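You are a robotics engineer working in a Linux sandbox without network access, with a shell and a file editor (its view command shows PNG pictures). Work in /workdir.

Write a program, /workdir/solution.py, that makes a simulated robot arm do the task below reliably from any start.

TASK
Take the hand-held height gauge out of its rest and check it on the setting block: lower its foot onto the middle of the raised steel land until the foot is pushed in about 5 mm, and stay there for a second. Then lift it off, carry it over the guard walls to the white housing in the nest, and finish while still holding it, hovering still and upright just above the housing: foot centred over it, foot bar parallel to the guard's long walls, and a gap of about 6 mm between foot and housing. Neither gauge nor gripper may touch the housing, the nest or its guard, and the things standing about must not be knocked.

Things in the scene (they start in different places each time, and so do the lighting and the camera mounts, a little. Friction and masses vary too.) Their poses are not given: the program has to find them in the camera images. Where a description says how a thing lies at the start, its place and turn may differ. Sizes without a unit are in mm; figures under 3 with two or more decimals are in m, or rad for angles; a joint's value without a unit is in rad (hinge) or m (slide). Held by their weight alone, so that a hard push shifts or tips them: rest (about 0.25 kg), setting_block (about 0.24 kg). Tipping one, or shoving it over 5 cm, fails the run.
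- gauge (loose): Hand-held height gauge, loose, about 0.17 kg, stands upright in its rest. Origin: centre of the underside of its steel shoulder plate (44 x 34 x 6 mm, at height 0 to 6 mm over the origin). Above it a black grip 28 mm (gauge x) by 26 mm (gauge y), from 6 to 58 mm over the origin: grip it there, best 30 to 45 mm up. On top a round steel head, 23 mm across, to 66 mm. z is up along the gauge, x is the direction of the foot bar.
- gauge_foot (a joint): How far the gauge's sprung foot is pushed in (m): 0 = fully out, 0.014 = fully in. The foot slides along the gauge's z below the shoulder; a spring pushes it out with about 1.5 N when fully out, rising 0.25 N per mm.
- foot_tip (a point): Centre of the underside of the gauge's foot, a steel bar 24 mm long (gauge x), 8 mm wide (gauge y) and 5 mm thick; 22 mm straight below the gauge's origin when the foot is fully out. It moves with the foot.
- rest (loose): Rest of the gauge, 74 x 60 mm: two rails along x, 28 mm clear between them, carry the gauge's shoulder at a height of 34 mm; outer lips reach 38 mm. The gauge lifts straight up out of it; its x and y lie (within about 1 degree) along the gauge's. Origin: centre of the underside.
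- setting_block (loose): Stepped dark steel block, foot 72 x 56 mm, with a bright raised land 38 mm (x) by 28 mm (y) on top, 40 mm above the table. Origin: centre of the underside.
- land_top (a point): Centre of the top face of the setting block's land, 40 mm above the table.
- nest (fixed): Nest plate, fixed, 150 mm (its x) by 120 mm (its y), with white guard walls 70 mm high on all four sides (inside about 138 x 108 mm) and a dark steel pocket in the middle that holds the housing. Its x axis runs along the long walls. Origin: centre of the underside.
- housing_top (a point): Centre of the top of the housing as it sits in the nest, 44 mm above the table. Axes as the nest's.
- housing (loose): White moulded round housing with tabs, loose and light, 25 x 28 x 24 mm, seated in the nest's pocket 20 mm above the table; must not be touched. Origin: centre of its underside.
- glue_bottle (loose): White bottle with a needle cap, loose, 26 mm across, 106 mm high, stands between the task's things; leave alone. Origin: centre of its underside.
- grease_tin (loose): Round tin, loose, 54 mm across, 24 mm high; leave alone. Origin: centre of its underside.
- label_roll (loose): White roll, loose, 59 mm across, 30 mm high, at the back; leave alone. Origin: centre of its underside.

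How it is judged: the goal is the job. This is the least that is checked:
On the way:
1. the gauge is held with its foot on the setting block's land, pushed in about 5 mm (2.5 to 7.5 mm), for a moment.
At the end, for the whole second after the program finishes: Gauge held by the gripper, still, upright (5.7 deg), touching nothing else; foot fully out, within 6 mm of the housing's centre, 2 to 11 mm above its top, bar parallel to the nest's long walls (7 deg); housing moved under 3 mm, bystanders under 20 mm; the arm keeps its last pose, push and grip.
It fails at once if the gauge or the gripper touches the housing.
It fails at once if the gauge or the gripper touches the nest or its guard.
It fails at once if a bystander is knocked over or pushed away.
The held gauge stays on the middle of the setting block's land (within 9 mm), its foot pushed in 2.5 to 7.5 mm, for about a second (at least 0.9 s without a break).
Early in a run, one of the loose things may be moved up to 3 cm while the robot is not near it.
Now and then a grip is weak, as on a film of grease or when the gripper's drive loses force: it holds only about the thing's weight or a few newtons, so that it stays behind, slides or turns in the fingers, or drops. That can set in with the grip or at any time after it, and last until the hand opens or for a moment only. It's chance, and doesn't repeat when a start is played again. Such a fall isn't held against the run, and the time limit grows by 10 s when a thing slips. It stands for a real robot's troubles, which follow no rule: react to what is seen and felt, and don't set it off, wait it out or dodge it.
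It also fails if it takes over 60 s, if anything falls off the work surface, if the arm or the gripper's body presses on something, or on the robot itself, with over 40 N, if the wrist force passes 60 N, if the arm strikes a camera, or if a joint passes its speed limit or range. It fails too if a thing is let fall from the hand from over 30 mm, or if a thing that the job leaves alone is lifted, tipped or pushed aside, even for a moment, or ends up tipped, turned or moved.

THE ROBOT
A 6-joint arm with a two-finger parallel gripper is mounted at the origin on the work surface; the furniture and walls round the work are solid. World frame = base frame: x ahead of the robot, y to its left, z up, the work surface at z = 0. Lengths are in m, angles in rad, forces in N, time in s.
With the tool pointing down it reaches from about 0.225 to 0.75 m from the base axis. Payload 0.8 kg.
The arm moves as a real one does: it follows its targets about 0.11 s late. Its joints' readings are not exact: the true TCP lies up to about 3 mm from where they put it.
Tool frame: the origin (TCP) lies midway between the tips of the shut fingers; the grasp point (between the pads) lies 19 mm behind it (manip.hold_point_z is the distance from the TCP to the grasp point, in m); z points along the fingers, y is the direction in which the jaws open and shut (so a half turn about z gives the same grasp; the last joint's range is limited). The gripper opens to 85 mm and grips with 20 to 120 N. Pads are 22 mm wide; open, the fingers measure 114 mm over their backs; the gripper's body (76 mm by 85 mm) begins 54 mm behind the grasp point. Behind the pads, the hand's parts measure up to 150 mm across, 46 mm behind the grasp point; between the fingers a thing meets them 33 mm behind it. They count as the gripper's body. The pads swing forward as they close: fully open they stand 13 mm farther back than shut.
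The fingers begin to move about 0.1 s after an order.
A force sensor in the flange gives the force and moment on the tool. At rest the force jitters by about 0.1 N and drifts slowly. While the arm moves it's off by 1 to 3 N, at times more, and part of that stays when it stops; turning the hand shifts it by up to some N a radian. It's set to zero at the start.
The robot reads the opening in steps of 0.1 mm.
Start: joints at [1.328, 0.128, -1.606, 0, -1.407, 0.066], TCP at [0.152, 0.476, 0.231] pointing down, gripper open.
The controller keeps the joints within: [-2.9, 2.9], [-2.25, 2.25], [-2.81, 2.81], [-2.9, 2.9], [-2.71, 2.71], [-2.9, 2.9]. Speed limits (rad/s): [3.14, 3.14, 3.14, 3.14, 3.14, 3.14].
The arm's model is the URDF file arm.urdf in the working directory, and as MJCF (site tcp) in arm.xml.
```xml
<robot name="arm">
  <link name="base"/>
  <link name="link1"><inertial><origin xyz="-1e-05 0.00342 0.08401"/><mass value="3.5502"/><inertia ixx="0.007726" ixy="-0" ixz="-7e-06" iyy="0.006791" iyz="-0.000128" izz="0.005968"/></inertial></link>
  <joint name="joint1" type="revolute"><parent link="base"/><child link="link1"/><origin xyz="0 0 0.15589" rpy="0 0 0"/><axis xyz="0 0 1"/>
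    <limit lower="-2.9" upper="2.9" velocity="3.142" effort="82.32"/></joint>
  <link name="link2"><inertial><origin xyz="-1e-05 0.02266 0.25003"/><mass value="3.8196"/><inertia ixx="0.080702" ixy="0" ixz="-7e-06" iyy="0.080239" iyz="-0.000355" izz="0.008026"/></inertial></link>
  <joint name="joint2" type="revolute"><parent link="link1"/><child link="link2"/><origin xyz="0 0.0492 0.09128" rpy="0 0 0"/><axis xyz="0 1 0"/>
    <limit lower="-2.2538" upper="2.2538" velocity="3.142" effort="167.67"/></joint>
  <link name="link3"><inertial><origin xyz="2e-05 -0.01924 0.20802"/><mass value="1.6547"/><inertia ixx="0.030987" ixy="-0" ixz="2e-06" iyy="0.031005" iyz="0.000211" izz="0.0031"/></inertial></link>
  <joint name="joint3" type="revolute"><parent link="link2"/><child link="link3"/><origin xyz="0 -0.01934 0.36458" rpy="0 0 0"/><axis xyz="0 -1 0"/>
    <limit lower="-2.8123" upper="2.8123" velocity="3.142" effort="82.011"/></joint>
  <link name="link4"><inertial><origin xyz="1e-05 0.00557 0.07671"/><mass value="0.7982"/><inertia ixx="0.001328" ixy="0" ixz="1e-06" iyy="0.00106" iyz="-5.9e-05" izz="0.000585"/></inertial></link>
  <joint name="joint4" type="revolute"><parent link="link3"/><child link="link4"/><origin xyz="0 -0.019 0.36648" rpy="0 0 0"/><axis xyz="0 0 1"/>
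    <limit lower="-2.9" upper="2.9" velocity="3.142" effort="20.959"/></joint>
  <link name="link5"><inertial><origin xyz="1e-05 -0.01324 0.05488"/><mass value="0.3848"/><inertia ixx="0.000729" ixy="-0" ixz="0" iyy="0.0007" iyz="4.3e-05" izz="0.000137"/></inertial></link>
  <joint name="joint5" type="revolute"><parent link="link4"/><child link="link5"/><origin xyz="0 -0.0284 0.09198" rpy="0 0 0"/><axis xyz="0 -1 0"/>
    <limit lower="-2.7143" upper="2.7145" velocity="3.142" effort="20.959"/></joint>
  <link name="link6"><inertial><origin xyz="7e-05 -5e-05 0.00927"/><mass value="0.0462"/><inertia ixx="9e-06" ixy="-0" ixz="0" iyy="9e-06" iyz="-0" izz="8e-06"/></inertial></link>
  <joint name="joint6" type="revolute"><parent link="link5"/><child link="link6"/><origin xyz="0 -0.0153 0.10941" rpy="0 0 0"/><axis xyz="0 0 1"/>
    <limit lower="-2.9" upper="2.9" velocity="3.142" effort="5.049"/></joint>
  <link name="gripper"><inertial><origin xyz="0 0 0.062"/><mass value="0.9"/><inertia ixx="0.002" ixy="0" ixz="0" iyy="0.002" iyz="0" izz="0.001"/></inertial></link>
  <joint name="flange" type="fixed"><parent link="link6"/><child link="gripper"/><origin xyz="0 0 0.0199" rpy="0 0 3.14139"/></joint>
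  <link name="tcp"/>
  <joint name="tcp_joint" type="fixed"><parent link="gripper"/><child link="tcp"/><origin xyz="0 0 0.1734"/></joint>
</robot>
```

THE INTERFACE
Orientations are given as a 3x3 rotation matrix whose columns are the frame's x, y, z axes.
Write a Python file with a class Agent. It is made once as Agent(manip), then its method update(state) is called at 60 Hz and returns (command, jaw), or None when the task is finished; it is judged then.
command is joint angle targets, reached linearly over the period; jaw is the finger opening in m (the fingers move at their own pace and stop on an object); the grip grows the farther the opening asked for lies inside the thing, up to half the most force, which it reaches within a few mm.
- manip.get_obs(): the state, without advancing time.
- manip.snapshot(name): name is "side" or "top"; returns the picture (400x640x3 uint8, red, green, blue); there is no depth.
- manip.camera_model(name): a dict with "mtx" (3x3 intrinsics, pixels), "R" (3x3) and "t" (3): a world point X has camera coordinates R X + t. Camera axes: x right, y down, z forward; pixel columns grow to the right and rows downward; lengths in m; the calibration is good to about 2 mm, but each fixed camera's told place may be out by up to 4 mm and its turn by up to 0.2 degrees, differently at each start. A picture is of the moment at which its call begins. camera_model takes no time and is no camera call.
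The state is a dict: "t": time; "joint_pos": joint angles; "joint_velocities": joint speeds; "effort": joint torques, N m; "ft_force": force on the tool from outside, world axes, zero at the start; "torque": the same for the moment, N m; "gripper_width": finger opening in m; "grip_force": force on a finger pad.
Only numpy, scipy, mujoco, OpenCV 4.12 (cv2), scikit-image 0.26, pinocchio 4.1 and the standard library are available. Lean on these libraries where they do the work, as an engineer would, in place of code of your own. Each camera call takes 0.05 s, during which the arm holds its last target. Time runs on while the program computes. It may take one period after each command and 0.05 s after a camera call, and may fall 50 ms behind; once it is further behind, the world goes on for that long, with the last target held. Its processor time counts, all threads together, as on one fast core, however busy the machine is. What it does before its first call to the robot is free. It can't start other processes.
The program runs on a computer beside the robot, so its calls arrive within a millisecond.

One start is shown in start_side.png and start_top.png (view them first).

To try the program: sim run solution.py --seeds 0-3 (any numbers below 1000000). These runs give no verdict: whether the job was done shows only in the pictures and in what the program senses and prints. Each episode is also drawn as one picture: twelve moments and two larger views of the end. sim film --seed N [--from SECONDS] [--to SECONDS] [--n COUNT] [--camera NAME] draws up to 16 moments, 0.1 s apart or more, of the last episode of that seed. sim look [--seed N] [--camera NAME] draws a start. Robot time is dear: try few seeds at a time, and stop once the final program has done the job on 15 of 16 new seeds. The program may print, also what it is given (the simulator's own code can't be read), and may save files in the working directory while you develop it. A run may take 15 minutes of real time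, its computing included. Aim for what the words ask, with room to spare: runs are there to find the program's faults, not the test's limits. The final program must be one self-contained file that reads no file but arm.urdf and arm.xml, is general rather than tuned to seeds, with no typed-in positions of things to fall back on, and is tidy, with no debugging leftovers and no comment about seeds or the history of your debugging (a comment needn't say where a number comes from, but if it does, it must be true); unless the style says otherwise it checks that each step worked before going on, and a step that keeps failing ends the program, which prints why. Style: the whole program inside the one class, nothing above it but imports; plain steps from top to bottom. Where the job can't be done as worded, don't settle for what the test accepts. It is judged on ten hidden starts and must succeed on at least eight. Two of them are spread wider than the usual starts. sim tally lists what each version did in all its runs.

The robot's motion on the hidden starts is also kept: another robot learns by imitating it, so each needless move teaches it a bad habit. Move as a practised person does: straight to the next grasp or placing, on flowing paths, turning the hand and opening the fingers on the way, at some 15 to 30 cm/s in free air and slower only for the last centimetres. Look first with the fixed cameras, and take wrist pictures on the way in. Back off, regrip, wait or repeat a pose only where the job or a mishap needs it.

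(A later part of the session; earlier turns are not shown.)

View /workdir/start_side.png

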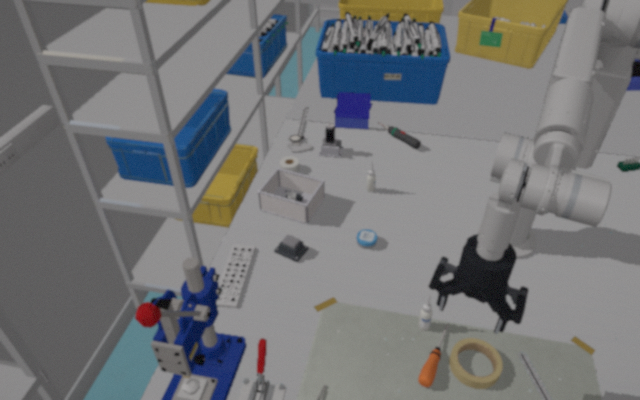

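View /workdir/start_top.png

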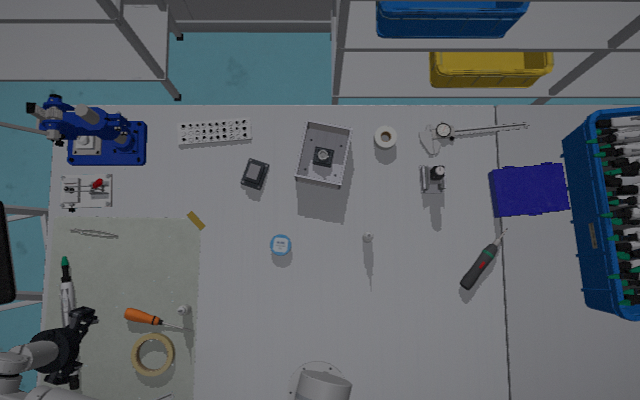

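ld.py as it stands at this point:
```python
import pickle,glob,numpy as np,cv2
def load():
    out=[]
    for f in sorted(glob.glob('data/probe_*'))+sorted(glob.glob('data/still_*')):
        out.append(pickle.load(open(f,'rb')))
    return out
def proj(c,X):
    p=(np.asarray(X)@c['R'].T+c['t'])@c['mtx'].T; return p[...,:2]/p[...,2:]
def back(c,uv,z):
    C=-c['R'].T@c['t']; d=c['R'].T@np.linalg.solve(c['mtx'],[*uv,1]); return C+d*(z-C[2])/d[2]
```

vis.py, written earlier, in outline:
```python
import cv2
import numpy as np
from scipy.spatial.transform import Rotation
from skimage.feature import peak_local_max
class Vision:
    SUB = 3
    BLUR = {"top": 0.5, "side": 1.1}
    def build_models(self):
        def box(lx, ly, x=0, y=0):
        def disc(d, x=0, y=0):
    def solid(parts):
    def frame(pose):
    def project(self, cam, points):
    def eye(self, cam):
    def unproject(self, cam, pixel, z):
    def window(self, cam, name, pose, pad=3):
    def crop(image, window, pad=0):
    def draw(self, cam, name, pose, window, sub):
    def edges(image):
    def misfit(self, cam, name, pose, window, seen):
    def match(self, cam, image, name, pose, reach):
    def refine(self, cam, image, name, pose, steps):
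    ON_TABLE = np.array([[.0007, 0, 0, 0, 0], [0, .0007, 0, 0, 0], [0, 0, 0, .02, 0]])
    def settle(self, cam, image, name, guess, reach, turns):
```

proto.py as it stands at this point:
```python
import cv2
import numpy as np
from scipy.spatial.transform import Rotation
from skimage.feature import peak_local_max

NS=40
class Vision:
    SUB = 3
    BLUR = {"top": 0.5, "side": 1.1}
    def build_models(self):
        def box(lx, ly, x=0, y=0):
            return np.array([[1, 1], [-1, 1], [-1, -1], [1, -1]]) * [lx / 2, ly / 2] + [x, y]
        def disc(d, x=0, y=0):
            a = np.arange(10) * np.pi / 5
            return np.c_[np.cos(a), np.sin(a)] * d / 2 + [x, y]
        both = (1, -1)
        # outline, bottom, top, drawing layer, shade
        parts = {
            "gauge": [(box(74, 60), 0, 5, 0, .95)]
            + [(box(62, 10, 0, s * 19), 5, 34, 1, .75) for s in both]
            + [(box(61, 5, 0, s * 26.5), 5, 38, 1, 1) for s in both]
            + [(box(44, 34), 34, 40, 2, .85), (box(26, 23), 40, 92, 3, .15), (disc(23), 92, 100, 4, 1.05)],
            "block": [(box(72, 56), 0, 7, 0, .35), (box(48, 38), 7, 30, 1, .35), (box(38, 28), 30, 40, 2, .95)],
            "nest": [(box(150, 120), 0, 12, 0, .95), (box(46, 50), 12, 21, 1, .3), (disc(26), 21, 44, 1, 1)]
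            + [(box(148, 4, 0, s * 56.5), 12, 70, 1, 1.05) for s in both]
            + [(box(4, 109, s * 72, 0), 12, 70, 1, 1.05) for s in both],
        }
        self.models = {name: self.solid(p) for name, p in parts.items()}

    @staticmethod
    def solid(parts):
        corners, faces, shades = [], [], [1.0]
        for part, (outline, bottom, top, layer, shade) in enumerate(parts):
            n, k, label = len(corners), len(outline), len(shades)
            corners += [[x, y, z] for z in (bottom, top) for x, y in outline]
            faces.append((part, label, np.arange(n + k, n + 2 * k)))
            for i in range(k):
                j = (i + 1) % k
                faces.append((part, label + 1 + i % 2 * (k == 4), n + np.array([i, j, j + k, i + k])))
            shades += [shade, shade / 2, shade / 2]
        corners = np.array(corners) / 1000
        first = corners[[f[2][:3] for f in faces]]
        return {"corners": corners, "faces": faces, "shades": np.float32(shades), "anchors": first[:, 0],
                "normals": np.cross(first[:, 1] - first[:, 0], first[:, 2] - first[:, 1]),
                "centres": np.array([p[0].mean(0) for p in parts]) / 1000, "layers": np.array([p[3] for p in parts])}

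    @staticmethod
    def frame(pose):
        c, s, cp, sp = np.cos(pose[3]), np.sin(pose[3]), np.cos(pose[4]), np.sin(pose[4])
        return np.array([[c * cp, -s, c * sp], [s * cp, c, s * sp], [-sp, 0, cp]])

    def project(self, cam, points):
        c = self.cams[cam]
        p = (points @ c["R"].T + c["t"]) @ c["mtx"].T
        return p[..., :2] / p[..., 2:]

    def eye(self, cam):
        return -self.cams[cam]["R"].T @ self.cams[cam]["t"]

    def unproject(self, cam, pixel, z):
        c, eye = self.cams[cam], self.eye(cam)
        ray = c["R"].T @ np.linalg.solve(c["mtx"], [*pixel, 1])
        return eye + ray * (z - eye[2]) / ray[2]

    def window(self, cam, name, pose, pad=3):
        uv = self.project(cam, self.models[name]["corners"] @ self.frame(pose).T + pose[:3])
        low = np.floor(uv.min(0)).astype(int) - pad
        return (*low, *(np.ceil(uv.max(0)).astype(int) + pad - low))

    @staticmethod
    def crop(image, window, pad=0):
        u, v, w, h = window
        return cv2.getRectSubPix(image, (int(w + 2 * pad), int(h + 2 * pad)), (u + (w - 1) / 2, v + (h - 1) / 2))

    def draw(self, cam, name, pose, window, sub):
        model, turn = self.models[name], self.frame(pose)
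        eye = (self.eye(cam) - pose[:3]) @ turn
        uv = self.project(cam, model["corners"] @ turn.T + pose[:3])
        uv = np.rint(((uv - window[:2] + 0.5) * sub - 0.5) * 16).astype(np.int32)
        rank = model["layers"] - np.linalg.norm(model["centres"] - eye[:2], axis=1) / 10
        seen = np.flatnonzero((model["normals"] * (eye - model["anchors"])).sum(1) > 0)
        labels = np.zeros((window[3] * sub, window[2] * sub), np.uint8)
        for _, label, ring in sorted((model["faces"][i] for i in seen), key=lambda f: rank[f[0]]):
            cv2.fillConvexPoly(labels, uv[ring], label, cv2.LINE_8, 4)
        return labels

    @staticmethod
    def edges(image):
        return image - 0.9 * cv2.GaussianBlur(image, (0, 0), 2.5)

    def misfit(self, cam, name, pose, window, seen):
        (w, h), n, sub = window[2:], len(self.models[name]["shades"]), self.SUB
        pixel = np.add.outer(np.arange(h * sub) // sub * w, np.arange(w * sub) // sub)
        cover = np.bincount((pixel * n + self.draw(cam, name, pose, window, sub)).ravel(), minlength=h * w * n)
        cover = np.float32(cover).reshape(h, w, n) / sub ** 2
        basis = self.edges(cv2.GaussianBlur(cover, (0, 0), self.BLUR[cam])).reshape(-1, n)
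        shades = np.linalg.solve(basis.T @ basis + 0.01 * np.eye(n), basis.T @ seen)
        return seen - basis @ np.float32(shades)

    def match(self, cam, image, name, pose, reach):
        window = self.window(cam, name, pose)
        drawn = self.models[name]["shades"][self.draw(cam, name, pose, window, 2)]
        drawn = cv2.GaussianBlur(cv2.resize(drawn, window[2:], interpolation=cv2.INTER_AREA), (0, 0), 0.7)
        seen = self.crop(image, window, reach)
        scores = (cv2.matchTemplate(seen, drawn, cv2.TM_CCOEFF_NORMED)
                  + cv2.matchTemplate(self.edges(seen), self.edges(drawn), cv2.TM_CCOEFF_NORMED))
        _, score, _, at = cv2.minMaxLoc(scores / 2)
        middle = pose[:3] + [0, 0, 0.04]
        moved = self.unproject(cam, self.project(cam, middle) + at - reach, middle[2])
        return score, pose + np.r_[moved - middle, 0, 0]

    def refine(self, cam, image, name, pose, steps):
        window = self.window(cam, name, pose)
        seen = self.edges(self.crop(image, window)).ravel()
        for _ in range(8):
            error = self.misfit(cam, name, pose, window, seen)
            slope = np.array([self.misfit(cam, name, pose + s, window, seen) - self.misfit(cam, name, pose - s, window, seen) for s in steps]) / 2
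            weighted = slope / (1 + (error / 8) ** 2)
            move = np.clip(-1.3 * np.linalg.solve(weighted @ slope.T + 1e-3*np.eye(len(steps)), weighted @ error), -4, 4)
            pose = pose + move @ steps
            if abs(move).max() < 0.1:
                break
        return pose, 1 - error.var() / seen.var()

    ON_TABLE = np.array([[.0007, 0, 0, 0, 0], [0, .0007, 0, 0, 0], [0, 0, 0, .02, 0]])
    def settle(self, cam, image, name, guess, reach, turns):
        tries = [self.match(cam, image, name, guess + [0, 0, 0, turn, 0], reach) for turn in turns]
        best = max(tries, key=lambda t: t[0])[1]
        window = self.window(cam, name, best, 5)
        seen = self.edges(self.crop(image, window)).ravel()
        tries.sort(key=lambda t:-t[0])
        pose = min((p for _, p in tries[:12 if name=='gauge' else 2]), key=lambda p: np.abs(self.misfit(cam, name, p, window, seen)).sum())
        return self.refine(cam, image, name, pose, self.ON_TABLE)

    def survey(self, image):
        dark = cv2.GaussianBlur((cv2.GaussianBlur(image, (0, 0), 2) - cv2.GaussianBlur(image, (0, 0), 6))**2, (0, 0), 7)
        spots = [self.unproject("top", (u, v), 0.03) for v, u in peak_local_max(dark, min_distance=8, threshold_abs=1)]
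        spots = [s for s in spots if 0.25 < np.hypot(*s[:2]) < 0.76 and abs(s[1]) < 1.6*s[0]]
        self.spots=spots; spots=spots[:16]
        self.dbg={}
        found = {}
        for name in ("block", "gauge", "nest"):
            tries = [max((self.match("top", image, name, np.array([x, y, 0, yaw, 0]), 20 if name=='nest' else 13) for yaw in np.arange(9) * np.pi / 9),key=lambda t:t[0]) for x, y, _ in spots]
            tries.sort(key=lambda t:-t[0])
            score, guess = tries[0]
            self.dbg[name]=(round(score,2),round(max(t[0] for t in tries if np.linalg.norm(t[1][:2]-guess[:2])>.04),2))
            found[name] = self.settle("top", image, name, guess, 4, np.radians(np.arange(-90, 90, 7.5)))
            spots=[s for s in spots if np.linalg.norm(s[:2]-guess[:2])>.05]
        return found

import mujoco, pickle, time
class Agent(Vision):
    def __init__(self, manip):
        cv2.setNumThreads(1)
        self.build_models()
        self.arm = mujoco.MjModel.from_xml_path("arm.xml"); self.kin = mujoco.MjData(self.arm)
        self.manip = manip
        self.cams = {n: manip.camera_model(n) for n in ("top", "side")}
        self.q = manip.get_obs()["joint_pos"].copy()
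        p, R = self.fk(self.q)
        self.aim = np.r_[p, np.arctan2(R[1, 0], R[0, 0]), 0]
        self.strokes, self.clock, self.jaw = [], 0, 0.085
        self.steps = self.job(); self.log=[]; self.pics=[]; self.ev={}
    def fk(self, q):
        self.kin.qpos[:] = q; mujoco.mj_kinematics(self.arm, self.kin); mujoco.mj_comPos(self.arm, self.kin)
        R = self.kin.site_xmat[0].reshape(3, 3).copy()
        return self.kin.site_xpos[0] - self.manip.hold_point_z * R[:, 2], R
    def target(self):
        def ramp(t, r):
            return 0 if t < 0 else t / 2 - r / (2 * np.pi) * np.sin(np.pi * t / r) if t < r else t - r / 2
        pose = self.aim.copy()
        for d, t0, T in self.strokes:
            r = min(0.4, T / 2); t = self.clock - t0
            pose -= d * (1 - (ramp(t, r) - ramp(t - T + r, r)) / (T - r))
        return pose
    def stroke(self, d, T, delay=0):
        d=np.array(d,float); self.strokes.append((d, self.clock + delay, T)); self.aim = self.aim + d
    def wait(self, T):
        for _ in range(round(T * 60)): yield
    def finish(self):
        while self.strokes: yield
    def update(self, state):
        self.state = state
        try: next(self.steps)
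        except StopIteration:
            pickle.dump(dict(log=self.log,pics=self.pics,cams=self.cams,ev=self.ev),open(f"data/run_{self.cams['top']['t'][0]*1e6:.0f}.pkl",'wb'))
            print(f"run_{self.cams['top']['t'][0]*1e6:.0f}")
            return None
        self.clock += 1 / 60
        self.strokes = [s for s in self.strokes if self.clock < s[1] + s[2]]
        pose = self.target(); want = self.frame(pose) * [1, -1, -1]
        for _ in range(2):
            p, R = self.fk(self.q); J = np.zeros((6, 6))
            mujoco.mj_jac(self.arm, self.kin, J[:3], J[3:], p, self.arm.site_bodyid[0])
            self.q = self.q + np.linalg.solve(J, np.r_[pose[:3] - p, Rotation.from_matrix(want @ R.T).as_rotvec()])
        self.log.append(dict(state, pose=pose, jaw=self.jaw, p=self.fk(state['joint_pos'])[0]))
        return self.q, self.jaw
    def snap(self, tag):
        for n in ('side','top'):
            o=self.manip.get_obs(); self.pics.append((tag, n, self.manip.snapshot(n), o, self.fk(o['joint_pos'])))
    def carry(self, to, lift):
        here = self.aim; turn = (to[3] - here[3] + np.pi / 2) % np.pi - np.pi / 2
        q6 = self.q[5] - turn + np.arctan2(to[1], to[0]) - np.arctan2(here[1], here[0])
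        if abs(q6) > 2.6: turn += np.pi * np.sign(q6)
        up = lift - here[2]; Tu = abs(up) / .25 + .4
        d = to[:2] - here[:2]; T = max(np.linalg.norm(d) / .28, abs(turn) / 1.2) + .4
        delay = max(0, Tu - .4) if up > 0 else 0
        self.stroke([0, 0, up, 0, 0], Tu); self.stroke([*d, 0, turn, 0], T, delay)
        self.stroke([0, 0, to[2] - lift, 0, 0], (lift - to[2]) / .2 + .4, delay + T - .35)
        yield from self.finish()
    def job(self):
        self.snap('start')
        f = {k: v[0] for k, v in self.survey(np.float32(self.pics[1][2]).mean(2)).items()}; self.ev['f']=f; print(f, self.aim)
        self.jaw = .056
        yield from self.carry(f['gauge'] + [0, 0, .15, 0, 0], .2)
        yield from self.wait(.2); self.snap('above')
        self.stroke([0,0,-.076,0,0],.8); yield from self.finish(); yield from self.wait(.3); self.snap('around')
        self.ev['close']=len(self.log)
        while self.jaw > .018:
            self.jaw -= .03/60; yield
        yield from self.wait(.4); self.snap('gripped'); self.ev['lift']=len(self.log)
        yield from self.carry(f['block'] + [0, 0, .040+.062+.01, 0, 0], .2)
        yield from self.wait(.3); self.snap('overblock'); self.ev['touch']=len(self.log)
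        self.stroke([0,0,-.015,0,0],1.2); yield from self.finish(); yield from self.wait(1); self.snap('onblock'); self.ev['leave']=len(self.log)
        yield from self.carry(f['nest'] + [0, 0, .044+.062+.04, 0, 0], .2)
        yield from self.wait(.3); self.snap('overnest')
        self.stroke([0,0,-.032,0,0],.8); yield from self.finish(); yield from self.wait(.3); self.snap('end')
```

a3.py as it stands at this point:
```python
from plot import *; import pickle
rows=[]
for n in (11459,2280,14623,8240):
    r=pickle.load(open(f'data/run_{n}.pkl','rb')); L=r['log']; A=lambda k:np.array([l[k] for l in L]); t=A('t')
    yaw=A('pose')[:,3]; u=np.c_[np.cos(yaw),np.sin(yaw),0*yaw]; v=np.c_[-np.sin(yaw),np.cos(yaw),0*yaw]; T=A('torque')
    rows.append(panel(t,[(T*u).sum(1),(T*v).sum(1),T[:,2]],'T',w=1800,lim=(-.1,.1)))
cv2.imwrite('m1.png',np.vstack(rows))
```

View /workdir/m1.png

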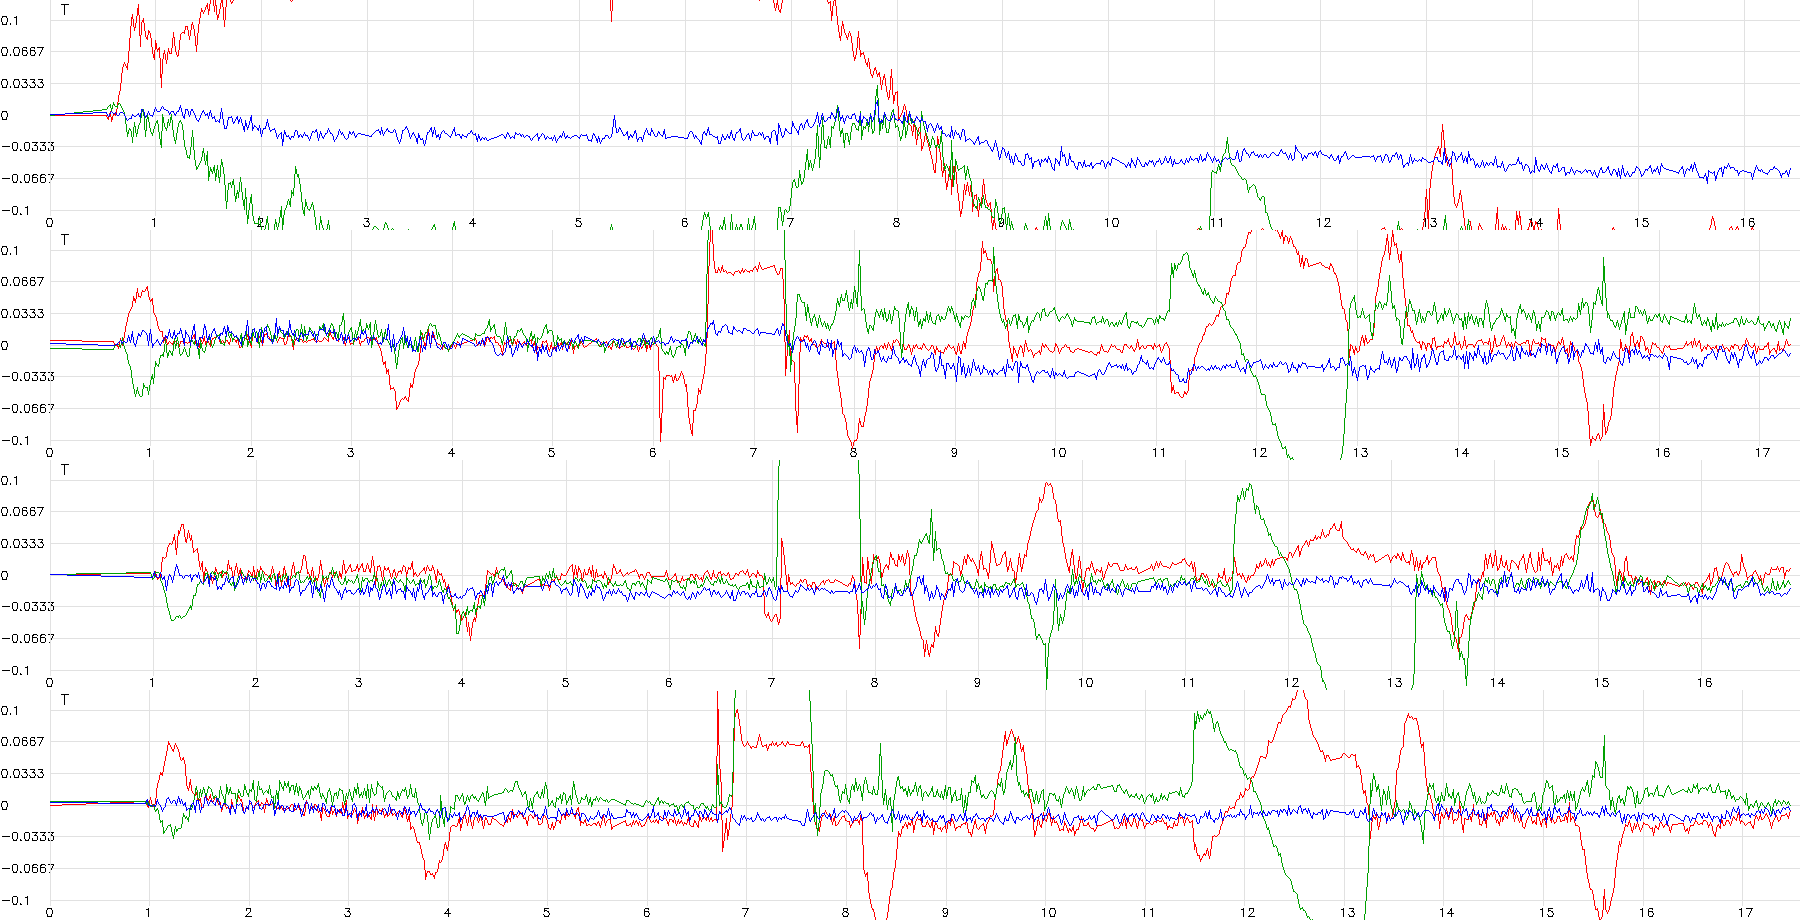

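```bash
cd /workdir; python3 - <<'E'
s=open('proto.py').read()
s=s[:s.index("    def job(self):")]+'''    def job(self):
        self.jaw=.0255
        self.stroke(np.array([.27,.60,.30,np.pi/2,0])-self.aim,1.2); yield from self.finish(); yield from self.wait(.3); self.snap('a')
        for k in range(3):
            self.stroke([0,0,0,-np.pi/6,0],.6); yield from self.finish(); yield from self.wait(.3); self.snap('a')
'''
open('hand.py','w').write(s)
E
sim run hand.py --seeds 4; cat > a4.py <<'E'
import pickle,glob,os,cv2,numpy as np
from ld import proj
r=pickle.load(open(max(glob.glob('data/run_*'),key=os.path.getmtime),'rb')); t=[]
for tag,n,im,o,(p,R) in r['pics']:
    if n!='side': continue
    c=r['cams'][n]; u,v=proj(c,p+[0,0,.04]).astype(int); k=4
    cr=cv2.getRectSubPix(im,(120,140),(u-.5,v-.5))[...,::-1]; cr=(255*(cr/255.)**.5).astype(np.uint8); cr=cv2.resize(cr,None,fx=k,fy=k,interpolation=cv2.INTER_CUBIC)
    for y in range(-60,61,20):
      for z in range(-20,121,20):
        q=(proj(c,p+R[:,1]*y/1e3+[0,0,z/1e3])-[u-60,v-70]+.5)*k; cv2.circle(cr,q.astype(int),2,(0,0,255) if y and z else (0,255,0),-1)
    t.append(cr)
cv2.imwrite('m0.png',np.hstack(t))
E
python3 a4.py
```

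View /workdir/m0.png

```text
seed 4: ran (5.95 s)
  peaks (forces smoothed over 0.04 s; joint_speed as a share of its limit): {'wrist_N': 0.75, 'joint_speed': 0.48}
  printed:
    run_5985
seed 4 drawn, picture: /workdir/pics/film_15_4.png
1 run
```

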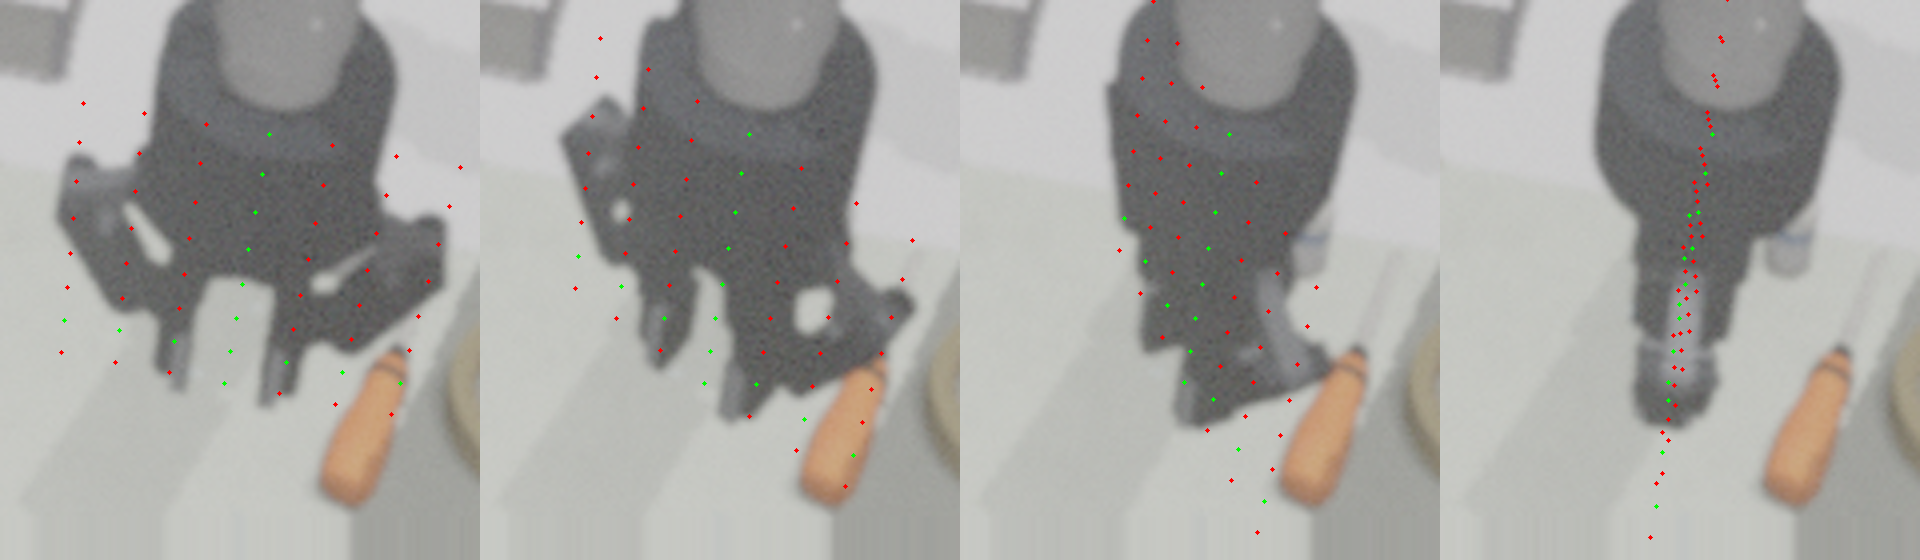

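```bash
cd /workdir; cat > held.py <<'E'
import cv2,numpy as np,pickle,sys
from vis import Vision
cv2.setNumThreads(1)
def box(lx, ly, x=0, y=0): return np.array([[1, 1], [-1, 1], [-1, -1], [1, -1]]) * [lx / 2, ly / 2] + [x, y]
HD=dict(py=23,pw=11,tip=-19,fz=19,fy=44,fw=12,fz2=36,ky=66,kz=66,kz2=82,kw=8,ky2=52,oy=32,iw=17,iy=27,iz=30,by=36,bz=60,bw=20,gx=26,gy=23,sx=44,sy=34)
def hand(d):
    P=[([(13,d['tip']),(d['py'],d['tip']),(d['py'],d['fz']),(13,d['fz'])],d['pw']),
       ([(13,d['fz']),(d['fy'],d['fz']),(d['fy'],d['fz2']),(13,d['fz2'])],d['fw']),
       ([(d['oy'],d['fz']),(d['fy'],d['fz']),(d['ky'],d['kz']),(d['ky'],d['kz2']),(d['ky2'],d['kz2'])],d['kw']),
       ([(13,d['iz']),(d['iy'],d['iz']),(d['iy'],85),(6,85)],d['iw']),
       ([(0,d['bz']),(d['by'],d['bz']+10),(d['by'],100),(0,100)],d['bw'])]
    return [np.array([(x,s*y,z) for y,z in o for x in(-w,w)])/1000 for o,w in P for s in(1,-1)]
class H(Vision):
    def setup(s,d,grasp=40):
        s.hand=hand(d); s.grasp=grasp
        s.models['held']=s.solid([(box(24,8),-22-grasp,-17-grasp,0,.8),(box(7,7),-17-grasp,-grasp,1,.8),(box(d['sx'],d['sy']),-grasp,6-grasp,2,.8),(box(d['gx'],d['gy']),6-grasp,58-grasp,3,.15)])
    def hmis(s,pose,par,win,seen,bg,ret=False):
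        hp=pose+[par[0],par[1],0,0,0]; R=s.frame(hp); gp=hp+np.r_[R@[par[2],0,par[3]],0,par[4]]; sub=3
        lab=s.draw('side','held',gp,win,sub); n=len(s.models['held']['shades'])+1
        for h in s.hand:
            uv=s.project('side',h@R.T+hp[:3]); cv2.fillConvexPoly(lab,cv2.convexHull(np.rint(((uv-win[:2]+.5)*sub-.5)*16).astype(np.int32)),n-1,cv2.LINE_8,4)
        w,h=win[2:]; pixel = np.add.outer(np.arange(h * sub) // sub * w, np.arange(w * sub) // sub)
        cover=np.float32(np.bincount((pixel*n+lab).ravel(),minlength=h*w*n)).reshape(h,w,n)/9
        cover=cv2.GaussianBlur(cover,(0,0),1.1); cover=np.dstack([cover,cover[...,0]*bg/100])
        A=s.edges(cover).reshape(-1,n+1); c=np.float32(np.linalg.solve(A.T@A+.01*np.eye(n+1),A.T@seen))
        if ret: return cover@c
        return seen-A@c
    def prep(s,im,bg,pose):
        X=np.array([[x,0,z] for x in(-.055,.055) for z in (-.085,.045)])+pose[:3]; uv=s.project('side',X); lo=uv.min(0).astype(int); win=(*lo,*(uv.max(0).astype(int)-lo))
        return win,s.edges(s.crop(np.float32(im).max(2),win)).ravel(),s.crop(np.float32(bg).max(2),win)
    def hfit(s,pose,par,win,seen,bg,free=(0,1,2,3)):
        steps=np.diag([.0007,.001,.0007,.001,.02])[list(free)]
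        for _ in range(10):
            e=s.hmis(pose,par,win,seen,bg); J=np.array([s.hmis(pose,par+d,win,seen,bg)-s.hmis(pose,par-d,win,seen,bg) for d in steps])/2
            W=J/(1+(e/5)**2); m=np.clip(-1.3*np.linalg.solve(W@J.T+1e-3*np.eye(len(steps)),W@e),-3,3); par=par+m@steps
            if abs(m).max()<.1: break
        return par
if __name__=='__main__':
    obs=[]; d=dict(HD); np.set_printoptions(suppress=True,linewidth=200,precision=1)
    for n in (11459,2280,14623,8240):
        r=pickle.load(open(f'data/run_{n}.pkl','rb')); V=H(); V.build_models(); V.cams=r['cams']; V.setup(d); bg=r['pics'][0][2]
        for tag,c,im,o,(p,R) in r['pics']:
            if c=='side' and tag in('gripped','overblock','onblock','overnest','end'):
                pose=np.r_[p,np.arctan2(R[1,0],R[0,0]),0]; W=V.prep(im,bg,pose)
                par=min((np.array([a,b,0,0,0]) for a in np.arange(-4,5)*.003 for b in np.arange(-4,5)*.005),key=lambda q:np.abs(V.hmis(pose,q,*W)).sum())
                obs.append([n,tag,V,pose,V.hfit(pose,par,*W,free=(0,1)),W,im])
    def cost(d):
        t=0
        for n,tag,V,pose,par,W,im in obs: V.setup(d); t+=np.log1p((V.hmis(pose,par,*W)/5)**2).sum()
        return t
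    for step in (3,2,1,1,1):
        best=cost(d)
        for k in d:
            if k in('tip','sx','sy','gx','gy'): continue
            for sg in(1,-1):
                while True:
                    t=dict(d); t[k]+=sg*step; c=cost(t)
                    if c<best: best,d=c,t
                    else: break
        cost(d); print(best,d)
        for o in obs: o[4]=o[2].hfit(o[3],o[4],*o[5])
    T=[]
    for n,tag,V,pose,par,W,im in obs:
        print(n,tag,par[:4]*1e3,V.hfit(pose,par,*W,free=range(5))*[1e3,1e3,1e3,1e3,57.3])
        T.append(np.vstack([cv2.resize(a,(180,180),interpolation=cv2.INTER_CUBIC) for a in (V.crop(np.float32(im).max(2),W[0]),V.hmis(pose,par,*W,ret=1))]))
    cv2.imwrite('m0.png',np.clip(np.vstack([np.hstack(T[:10]),np.hstack(T[10:])])*1.5,0,255).astype(np.uint8))
E
time OMP_NUM_THREADS=1 OPENBLAS_NUM_THREADS=1 python3 held.py
```

View /workdir/m0.png

```text
32793.023 {'py': 17, 'pw': 5, 'tip': -19, 'fz': 22, 'fy': 41, 'fw': 12, 'fz2': 39, 'ky': 66, 'kz': 63, 'kz2': 76, 'kw': 8, 'ky2': 52, 'oy': 26, 'iw': 14, 'iy': 24, 'iz': 18, 'by': 21, 'bz': 60, 'bw': 17, 'gx': 26, 'gy': 23, 'sx': 44, 'sy': 34}
30237.342 {'py': 23, 'pw': 5, 'tip': -19, 'fz': 22, 'fy': 41, 'fw': 12, 'fz2': 31, 'ky': 66, 'kz': 65, 'kz2': 76, 'kw': 8, 'ky2': 54, 'oy': 30, 'iw': 14, 'iy': 24, 'iz': 18, 'by': 21, 'bz': 60, 'bw': 21, 'gx': 26, 'gy': 23, 'sx': 44, 'sy': 34}
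29753.309 {'py': 24, 'pw': 4, 'tip': -19, 'fz': 23, 'fy': 41, 'fw': 12, 'fz2': 32, 'ky': 66, 'kz': 66, 'kz2': 75, 'kw': 9, 'ky2': 55, 'oy': 31, 'iw': 14, 'iy': 25, 'iz': 17, 'by': 20, 'bz': 60, 'bw': 21, 'gx': 26, 'gy': 23, 'sx': 44, 'sy': 34}
29594.535 {'py': 24, 'pw': 4, 'tip': -19, 'fz': 23, 'fy': 41, 'fw': 12, 'fz2': 29, 'ky': 65, 'kz': 66, 'kz2': 75, 'kw': 9, 'ky2': 55, 'oy': 33, 'iw': 14, 'iy': 24, 'iz': 16, 'by': 22, 'bz': 61, 'bw': 20, 'gx': 26, 'gy': 23, 'sx': 44, 'sy': 34}
29565.676 {'py': 24, 'pw': 4, 'tip': -19, 'fz': 23, 'fy': 41, 'fw': 12, 'fz2': 29, 'ky': 65, 'kz': 67, 'kz2': 75, 'kw': 9, 'ky2': 55, 'oy': 31, 'iw': 14, 'iy': 24, 'iz': 16, 'by': 22, 'bz': 61, 'bw': 21, 'gx': 26, 'gy': 23, 'sx': 44, 'sy': 34}
11459 gripped [-2.4  0.7 -3.7 -2.3] [-2.3  0.7 -3.6 -3.   0.2]
11459 overblock [-1.6  2.7  0.1 -5.8] [-1.7  3.1  0.  -5.7 -1.1]
11459 onblock [-2.   3.6  0.2 -5.4] [-1.9  3.4  0.1 -5.7  0.3]
11459 overnest [-1.3  4.8 -0.1 -6.2] [-1.2  4.4 -0.3 -7.2 -3. ]
11459 end [-1.4  4.6 -1.  -4.1] [-1.6  5.  -0.5 -6.7 -6. ]
2280 gripped [ -0.3 -13.7  -0.7  -8.4] [  0.6 -17.8  -1.3 -13.8  -1.5]
2280 overblock [ 2.7 -8.  -2.  -6.4] [ 2.6 -7.5 -3.2 -5.3 -3.1]
2280 onblock [ 2.6 -7.8 -3.2 -4.2] [ 2.5 -7.9 -2.7 -4.3 -1.4]
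2280 overnest [-1.9  4.   2.7  1.1] [-2.1  6.6  3.4  3.   1.8]
2280 end [  0.5 -17.2   2.6   3.5] [  0.1 -11.    2.2   8.   -0.2]
14623 gripped [ 5.1  7.5  0.9 -5.3] [ 5.1  7.7  1.  -5.2  0.4]
14623 overblock [ 5.3  5.1  0.1 -5.2] [ 5.6  4.7 -0.4 -5.7 -1.8]
14623 onblock [ 5.5  4.3 -0.1 -5.4] [ 5.6  3.7 -0.2 -6.6 -1.6]
14623 overnest [ 6.   2.1 -1.5  3.3] [ 6.1  2.  -2.2  3.5 -1.6]
14623 end [ 6.1  3.  -2.2 -3.9] [ 6.1  2.9 -2.4 -4.  -1.7]
8240 gripped [  3.2 -16.8   0.9  -7.8] [  3.4 -17.6  -0.8  -7.4  -2.9]
8240 overblock [ 2.3 -7.2 -0.1 -4.8] [ 2.3 -7.  -0.  -4.8  0.3]
8240 onblock [ 2.4 -7.  -0.1 -3.2] [ 2.4 -7.  -0.2 -3.3 -0. ]
8240 overnest [  2.6 -31.5   1.7 -18.6] [  2.4 -28.2   2.  -16.7   1.6]
8240 end [  2.3 -29.3   1.  -15.7] [  2.4 -29.9   1.  -16.3  -0. ]

real	0m18.869s
user	0m18.664s
sys	0m0.164s
```

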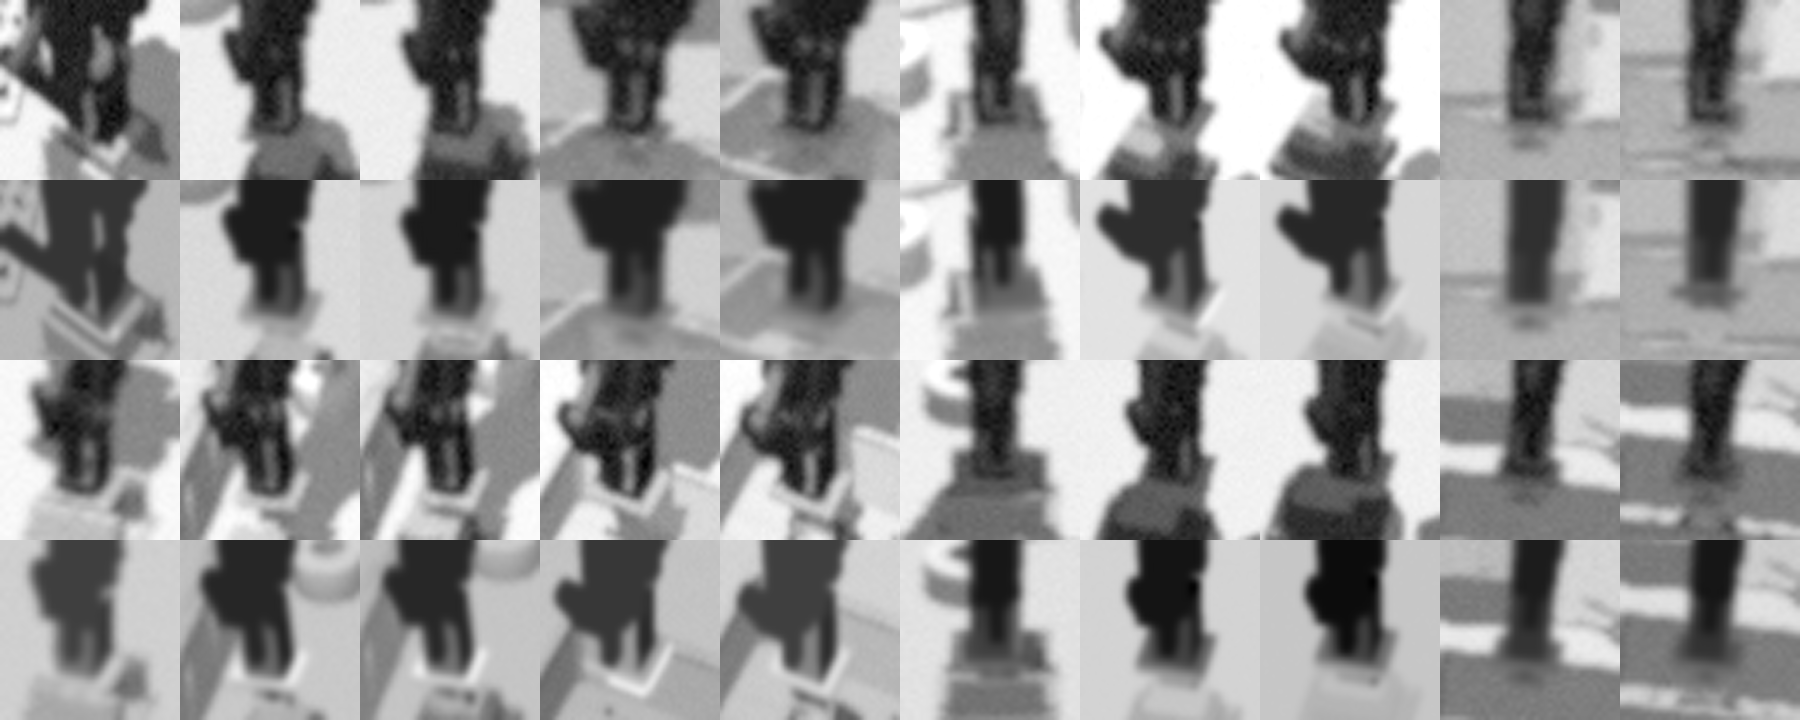

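```bash
cd /workdir; python3 - <<'E'
s=open('held.py').read()
s=s.replace("HD=dict(py=23,pw=11,","HD=dict(ry=17,rw=11,r0=30,z0=75,r1=42,z1=110,z2=150,wr=29,py=23,pw=8,")
s=s.replace("""    return [np.array([(x,s*y,z) for y,z in o for x in(-w,w)])/1000 for o,w in P for s in(1,-1)]""",
"""    a=np.arange(12)*np.pi/6; ring=lambda r,z:np.c_[r*np.cos(a),r*np.sin(a),z+0*a]/1000
    ex=lambda o,w,s:np.array([(x,s*y,z) for y,z in o for x in(-w,w)])/1000
    pad=[(13,d['tip']),(d['ry'],d['tip']),(d['ry'],d['fz']),(13,d['fz'])]
    return {s:[(ex(pad,d['rw'],s),1)]+[(ex(o,w,k),0) for o,w in P[1:] for k in(1,-1)]+[(ex(*P[0],s),0)]+[(np.vstack([ring(d['r0'],d['z0']),ring(d['r1'],d['z1']),ring(d['r1'],d['z2'])]),0),(ring(d['r1'],d['z2']),2),(np.vstack([ring(d['wr'],d['z2']),ring(d['wr'],260)]),3)] for s in (1,-1)}""")
s=s.replace("['shades'])+1","['shades'])+4").replace("for h in s.hand:","for h,l in s.hand[1 if (s.eye('side')-hp[:3])@R[:,1]>0 else -1]:").replace("n-1,cv2.LINE_8","n-4+l,cv2.LINE_8")
s=s.replace("for x in(-.055,.055) for z in (-.085,.045)","for x in(-.05,.05) for z in (-.085,.15)")
s=s.replace("(180,180)","(180,330)")
open('held.py','w').write(s)
E
time OMP_NUM_THREADS=1 OPENBLAS_NUM_THREADS=1 python3 held.py
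```

View /workdir/m0.png

```text
60422.656 {'ry': 26, 'rw': 11, 'r0': 24, 'z0': 75, 'r1': 39, 'z1': 101, 'z2': 153, 'wr': 26, 'py': 26, 'pw': 5, 'tip': -19, 'fz': 16, 'fy': 44, 'fw': 12, 'fz2': 39, 'ky': 69, 'kz': 63, 'kz2': 70, 'kw': 8, 'ky2': 40, 'oy': 32, 'iw': 14, 'iy': 36, 'iz': 27, 'by': 12, 'bz': 60, 'bw': 17, 'gx': 26, 'gy': 23, 'sx': 44, 'sy': 34}
52139.42 {'ry': 24, 'rw': 9, 'r0': 20, 'z0': 75, 'r1': 37, 'z1': 97, 'z2': 151, 'wr': 24, 'py': 28, 'pw': 3, 'tip': -19, 'fz': 14, 'fy': 44, 'fw': 12, 'fz2': 47, 'ky': 69, 'kz': 61, 'kz2': 68, 'kw': 8, 'ky2': 38, 'oy': 32, 'iw': 14, 'iy': 32, 'iz': 27, 'by': 22, 'bz': 44, 'bw': 17, 'gx': 26, 'gy': 23, 'sx': 44, 'sy': 34}
49478.383 {'ry': 26, 'rw': 9, 'r0': 16, 'z0': 75, 'r1': 37, 'z1': 97, 'z2': 147, 'wr': 22, 'py': 30, 'pw': 3, 'tip': -19, 'fz': 15, 'fy': 43, 'fw': 12, 'fz2': 48, 'ky': 69, 'kz': 57, 'kz2': 68, 'kw': 9, 'ky2': 40, 'oy': 32, 'iw': 14, 'iy': 31, 'iz': 24, 'by': 21, 'bz': 43, 'bw': 17, 'gx': 26, 'gy': 23, 'sx': 44, 'sy': 34}
47789.973 {'ry': 26, 'rw': 9, 'r0': 15, 'z0': 75, 'r1': 37, 'z1': 98, 'z2': 145, 'wr': 21, 'py': 29, 'pw': 3, 'tip': -19, 'fz': 15, 'fy': 42, 'fw': 12, 'fz2': 47, 'ky': 67, 'kz': 56, 'kz2': 66, 'kw': 10, 'ky2': 54, 'oy': 32, 'iw': 14, 'iy': 32, 'iz': 26, 'by': 21, 'bz': 43, 'bw': 17, 'gx': 26, 'gy': 23, 'sx': 44, 'sy': 34}
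46353.7 {'ry': 24, 'rw': 9, 'r0': 14, 'z0': 75, 'r1': 37, 'z1': 98, 'z2': 144, 'wr': 20, 'py': 29, 'pw': 3, 'tip': -19, 'fz': 14, 'fy': 41, 'fw': 12, 'fz2': 55, 'ky': 65, 'kz': 55, 'kz2': 66, 'kw': 11, 'ky2': 55, 'oy': 32, 'iw': 14, 'iy': 31, 'iz': 25, 'by': 21, 'bz': 43, 'bw': 17, 'gx': 26, 'gy': 23, 'sx': 44, 'sy': 34}
11459 gripped [ 0.2 -4.2  4.7 -5.3] [ 0.2 -4.2  5.4 -4.4  1.7]
11459 overblock [ -1.1  -6.1   1.7 -12.8] [ -1.1  -6.1   1.7 -12.9  -0.4]
11459 onblock [ -1.2  -5.1   1.3 -13. ] [ -1.2  -5.1   1.3 -12.9   0.3]
11459 overnest [ -1.6  -7.5   1.8 -12.9] [ -1.5  -8.2   1.7 -13.8  -1.6]
11459 end [-1.2 -7.6 -0.1 -8.4] [ -1.3  -7.6   0.2 -10.   -1. ]
2280 gripped [  2.6 -24.7   2.4  13.2] [  2.6 -24.7   2.5  13.3   0.1]
2280 overblock [  2.3 -14.6  -0.7  -4.3] [  2.3 -14.7  -0.7  -4.8  -0.7]
2280 onblock [  2.3 -14.8  -0.7  -3.3] [  2.3 -14.7  -0.7  -3.8  -1.7]
2280 overnest [  0.8 -27.2   2.6   5.4] [  0.8 -27.    2.2   5.5  -1.4]
2280 end [  0.4 -25.1   3.1   2.6] [  0.4 -25.4   2.6   3.2  -1. ]
14623 gripped [  5.4  -5.4   2.3 -13.6] [  5.3  -4.8   3.  -13.4   3.4]
14623 overblock [ 7.9 -6.4  1.7  3.3] [ 7.9 -6.4  1.6  3.1 -0.9]
14623 onblock [ 7.9 -6.2  0.6  0.1] [ 7.8 -6.   0.9  0.8  0.7]
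14623 overnest [ 4.9 -4.6  0.2 -1.5] [ 4.9 -4.6 -0.3 -1.5 -2. ]
14623 end [ 4.6 -4.3  0.2  0.3] [ 4.6 -4.3  0.2  0.4  0. ]
8240 gripped [  6.5 -31.    1.4 -18.6] [  5.9 -28.9   0.7 -16.6  -1.7]
8240 overblock [  3.  -15.9  -4.5   3.1] [  2.9 -15.8  -4.4  -0.6  -2.2]
8240 onblock [  3.1 -15.9  -4.8   4.4] [  3.1 -15.9  -4.8   3.9  -1.4]
8240 overnest [  1.8 -35.6   3.  -20.9] [  1.8 -35.6   3.4 -21.4   1.6]
8240 end [  1.3 -31.2   2.1 -16.7] [  1.3 -31.4   2.1 -16.8  -0.2]

real	0m38.342s
user	0m38.022s
sys	0m0.168s
```

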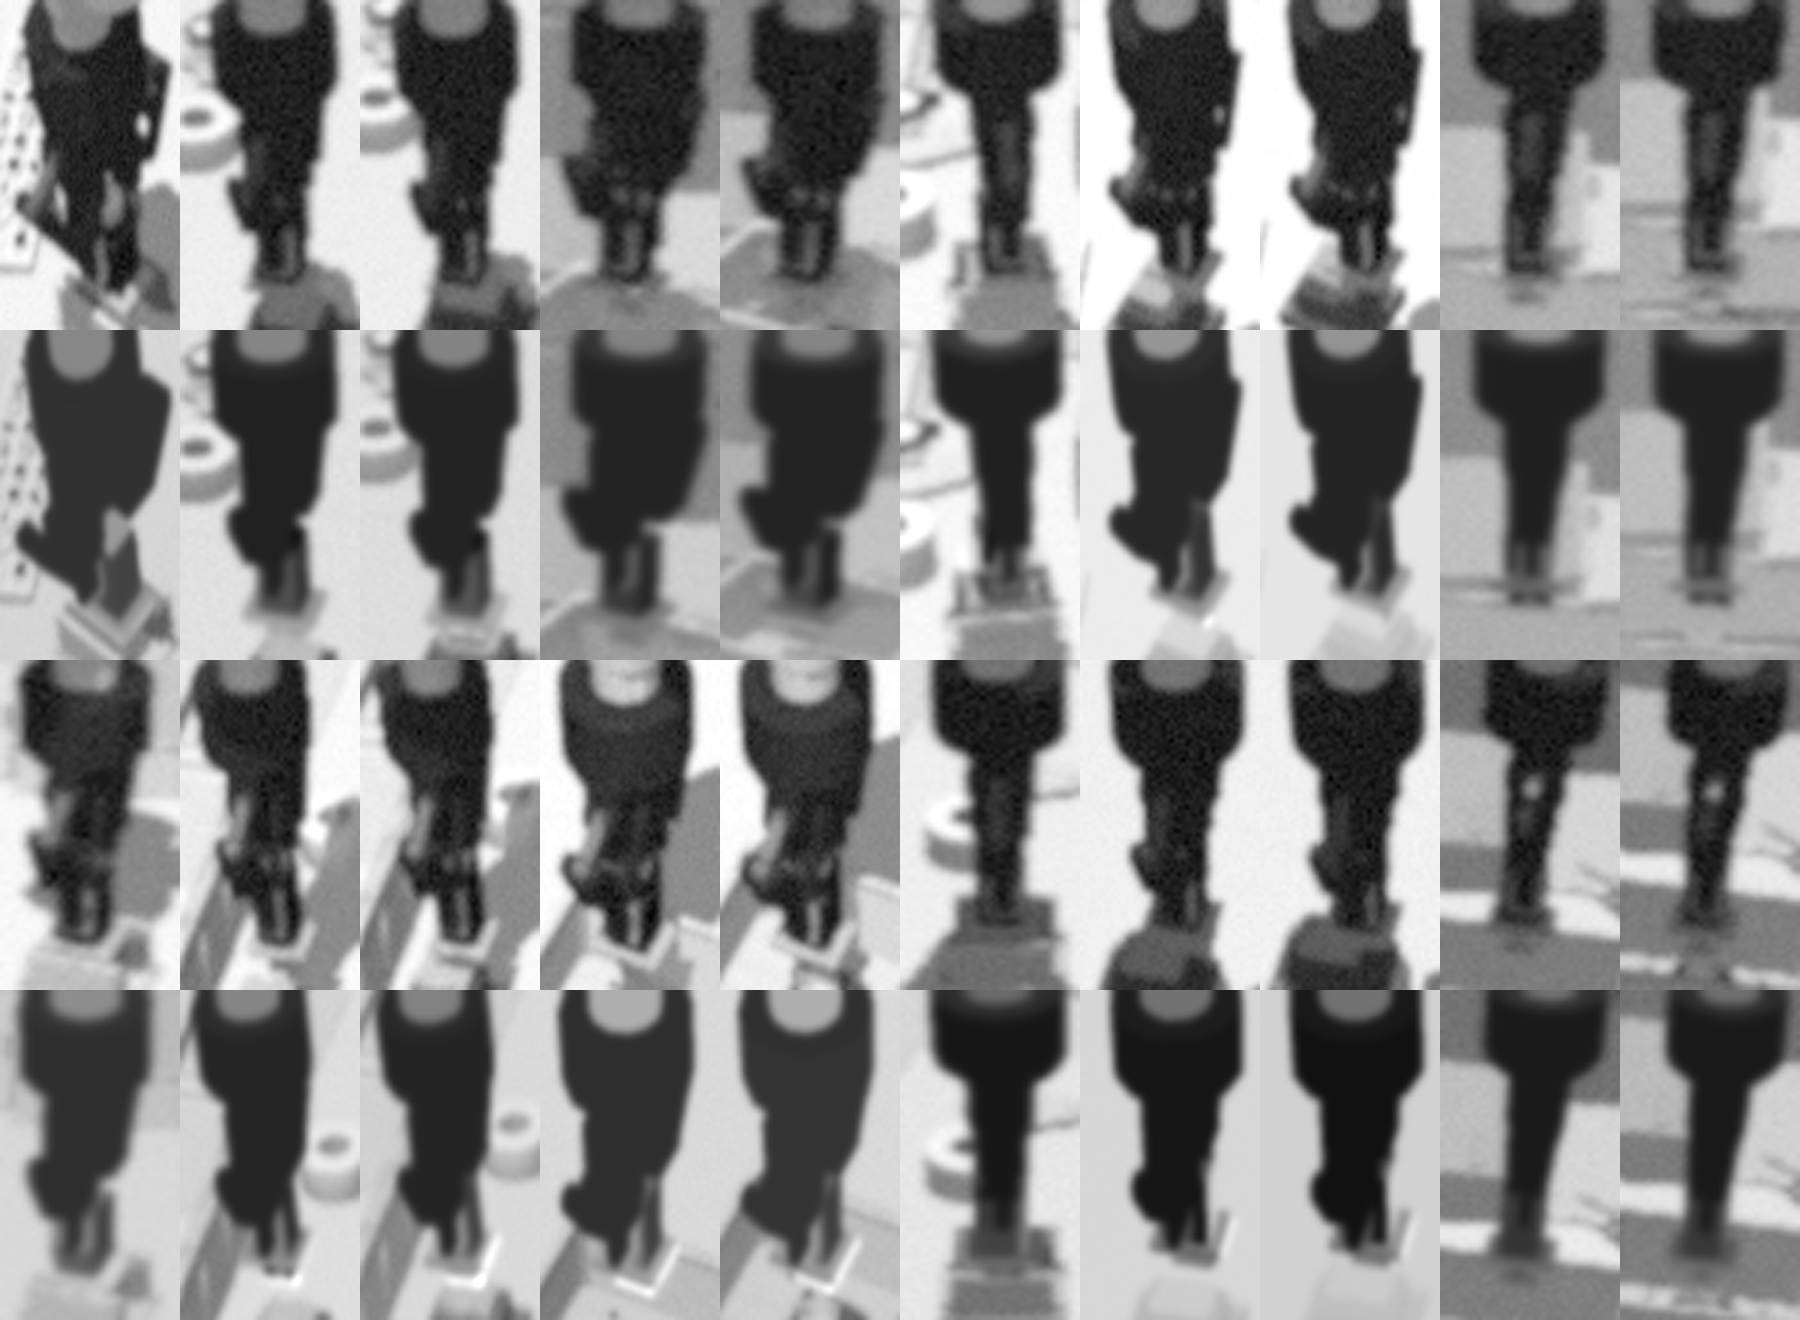

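```bash
cd /workdir; python3 - <<'E'
s=open('proto.py').read()
s=s.replace("f['gauge'] + [0, 0, .15, 0, 0]","f['gauge'] + [0, 0, .15, np.pi/2, 0]").replace("> .018","> .020").replace(".03/60",".06/60").replace("self.jaw = .056","self.jaw = .058")
s=s.replace("""f['block'] + [0, 0, .040+.062+.01, 0, 0], .2)
""","""f['block'] + [0, 0, .19, np.pi/2, 0], .2)
        self.snap('high'); ref=self.settle('side',np.float32(self.pics[0][2]).mean(2),'block',f['block'],8,[0])[0]
        now=self.settle('side',np.float32(self.pics[-2][2]).mean(2),'block',ref,16,[0])[0]; print('block moved',(now-ref)[:2]*1e3)
        self.stroke([*(now-ref)[:2],-.078,0,0],.9); yield from self.finish()
""")
s=s.replace("f['nest'] + [0, 0, .044+.062+.04, 0, 0]","f['nest'] + [0, 0, .044+.062+.07, np.pi/2, 0]").replace("[0,0,-.032,0,0]","[0,0,-.063,0,0]").replace("; print(f, self.aim)","")
s=s.replace("self.snap('around')","")
open('proto.py','w').write(s)
E
sim run proto.py --seeds 4-9 | grep -v drawn
```

```text
seed 4: ran (18.44 s, 0.54 s of it while the program computed)
  peaks (forces smoothed over 0.04 s; joint_speed as a share of its limit): {'wrist_N': 3.47, 'joint_speed': 0.32}
  printed:
    block moved [ 20.75271474 -10.55750463]
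    run_5985
seed 5: ran (16.2 s, 0.55 s of it while the program computed)
  peaks (forces smoothed over 0.04 s; joint_speed as a share of its limit): {'wrist_N': 6.72, 'joint_speed': 0.24}
  printed:
    block moved [-25.08742004  16.56195036]
    run_6660
seed 6: ran (17.57 s, 0.58 s of it while the program computed)
  peaks (forces smoothed over 0.04 s; joint_speed as a share of its limit): {'wrist_N': 3.96, 'joint_speed': 0.23}
  printed:
    block moved [23.60122622  2.95452355]
    run_-18751
seed 7: ran (15.71 s, 0.69 s of it while the program computed)
  peaks (forces smoothed over 0.04 s; joint_speed as a share of its limit): {'wrist_N': 5.29, 'joint_speed': 0.34}
  printed:
    block moved [-15.92115007  -3.15564471]
    run_-15175
seed 8: ran (18.09 s, 0.51 s of it while the program computed)
  peaks (forces smoothed over 0.04 s; joint_speed as a share of its limit): {'wrist_N': 4.06, 'joint_speed': 0.28}
  printed:
    block moved [15.71431915  3.32412021]
    run_4520
seed 9: ran (16.33 s, 0.53 s of it while the program computed)
  peaks (forces smoothed over 0.04 s; joint_speed as a share of its limit): {'wrist_N': 4.97, 'joint_speed': 0.37}
  printed:
    block moved [17.03230325  9.9761899 ]
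    run_11248
6 run
```

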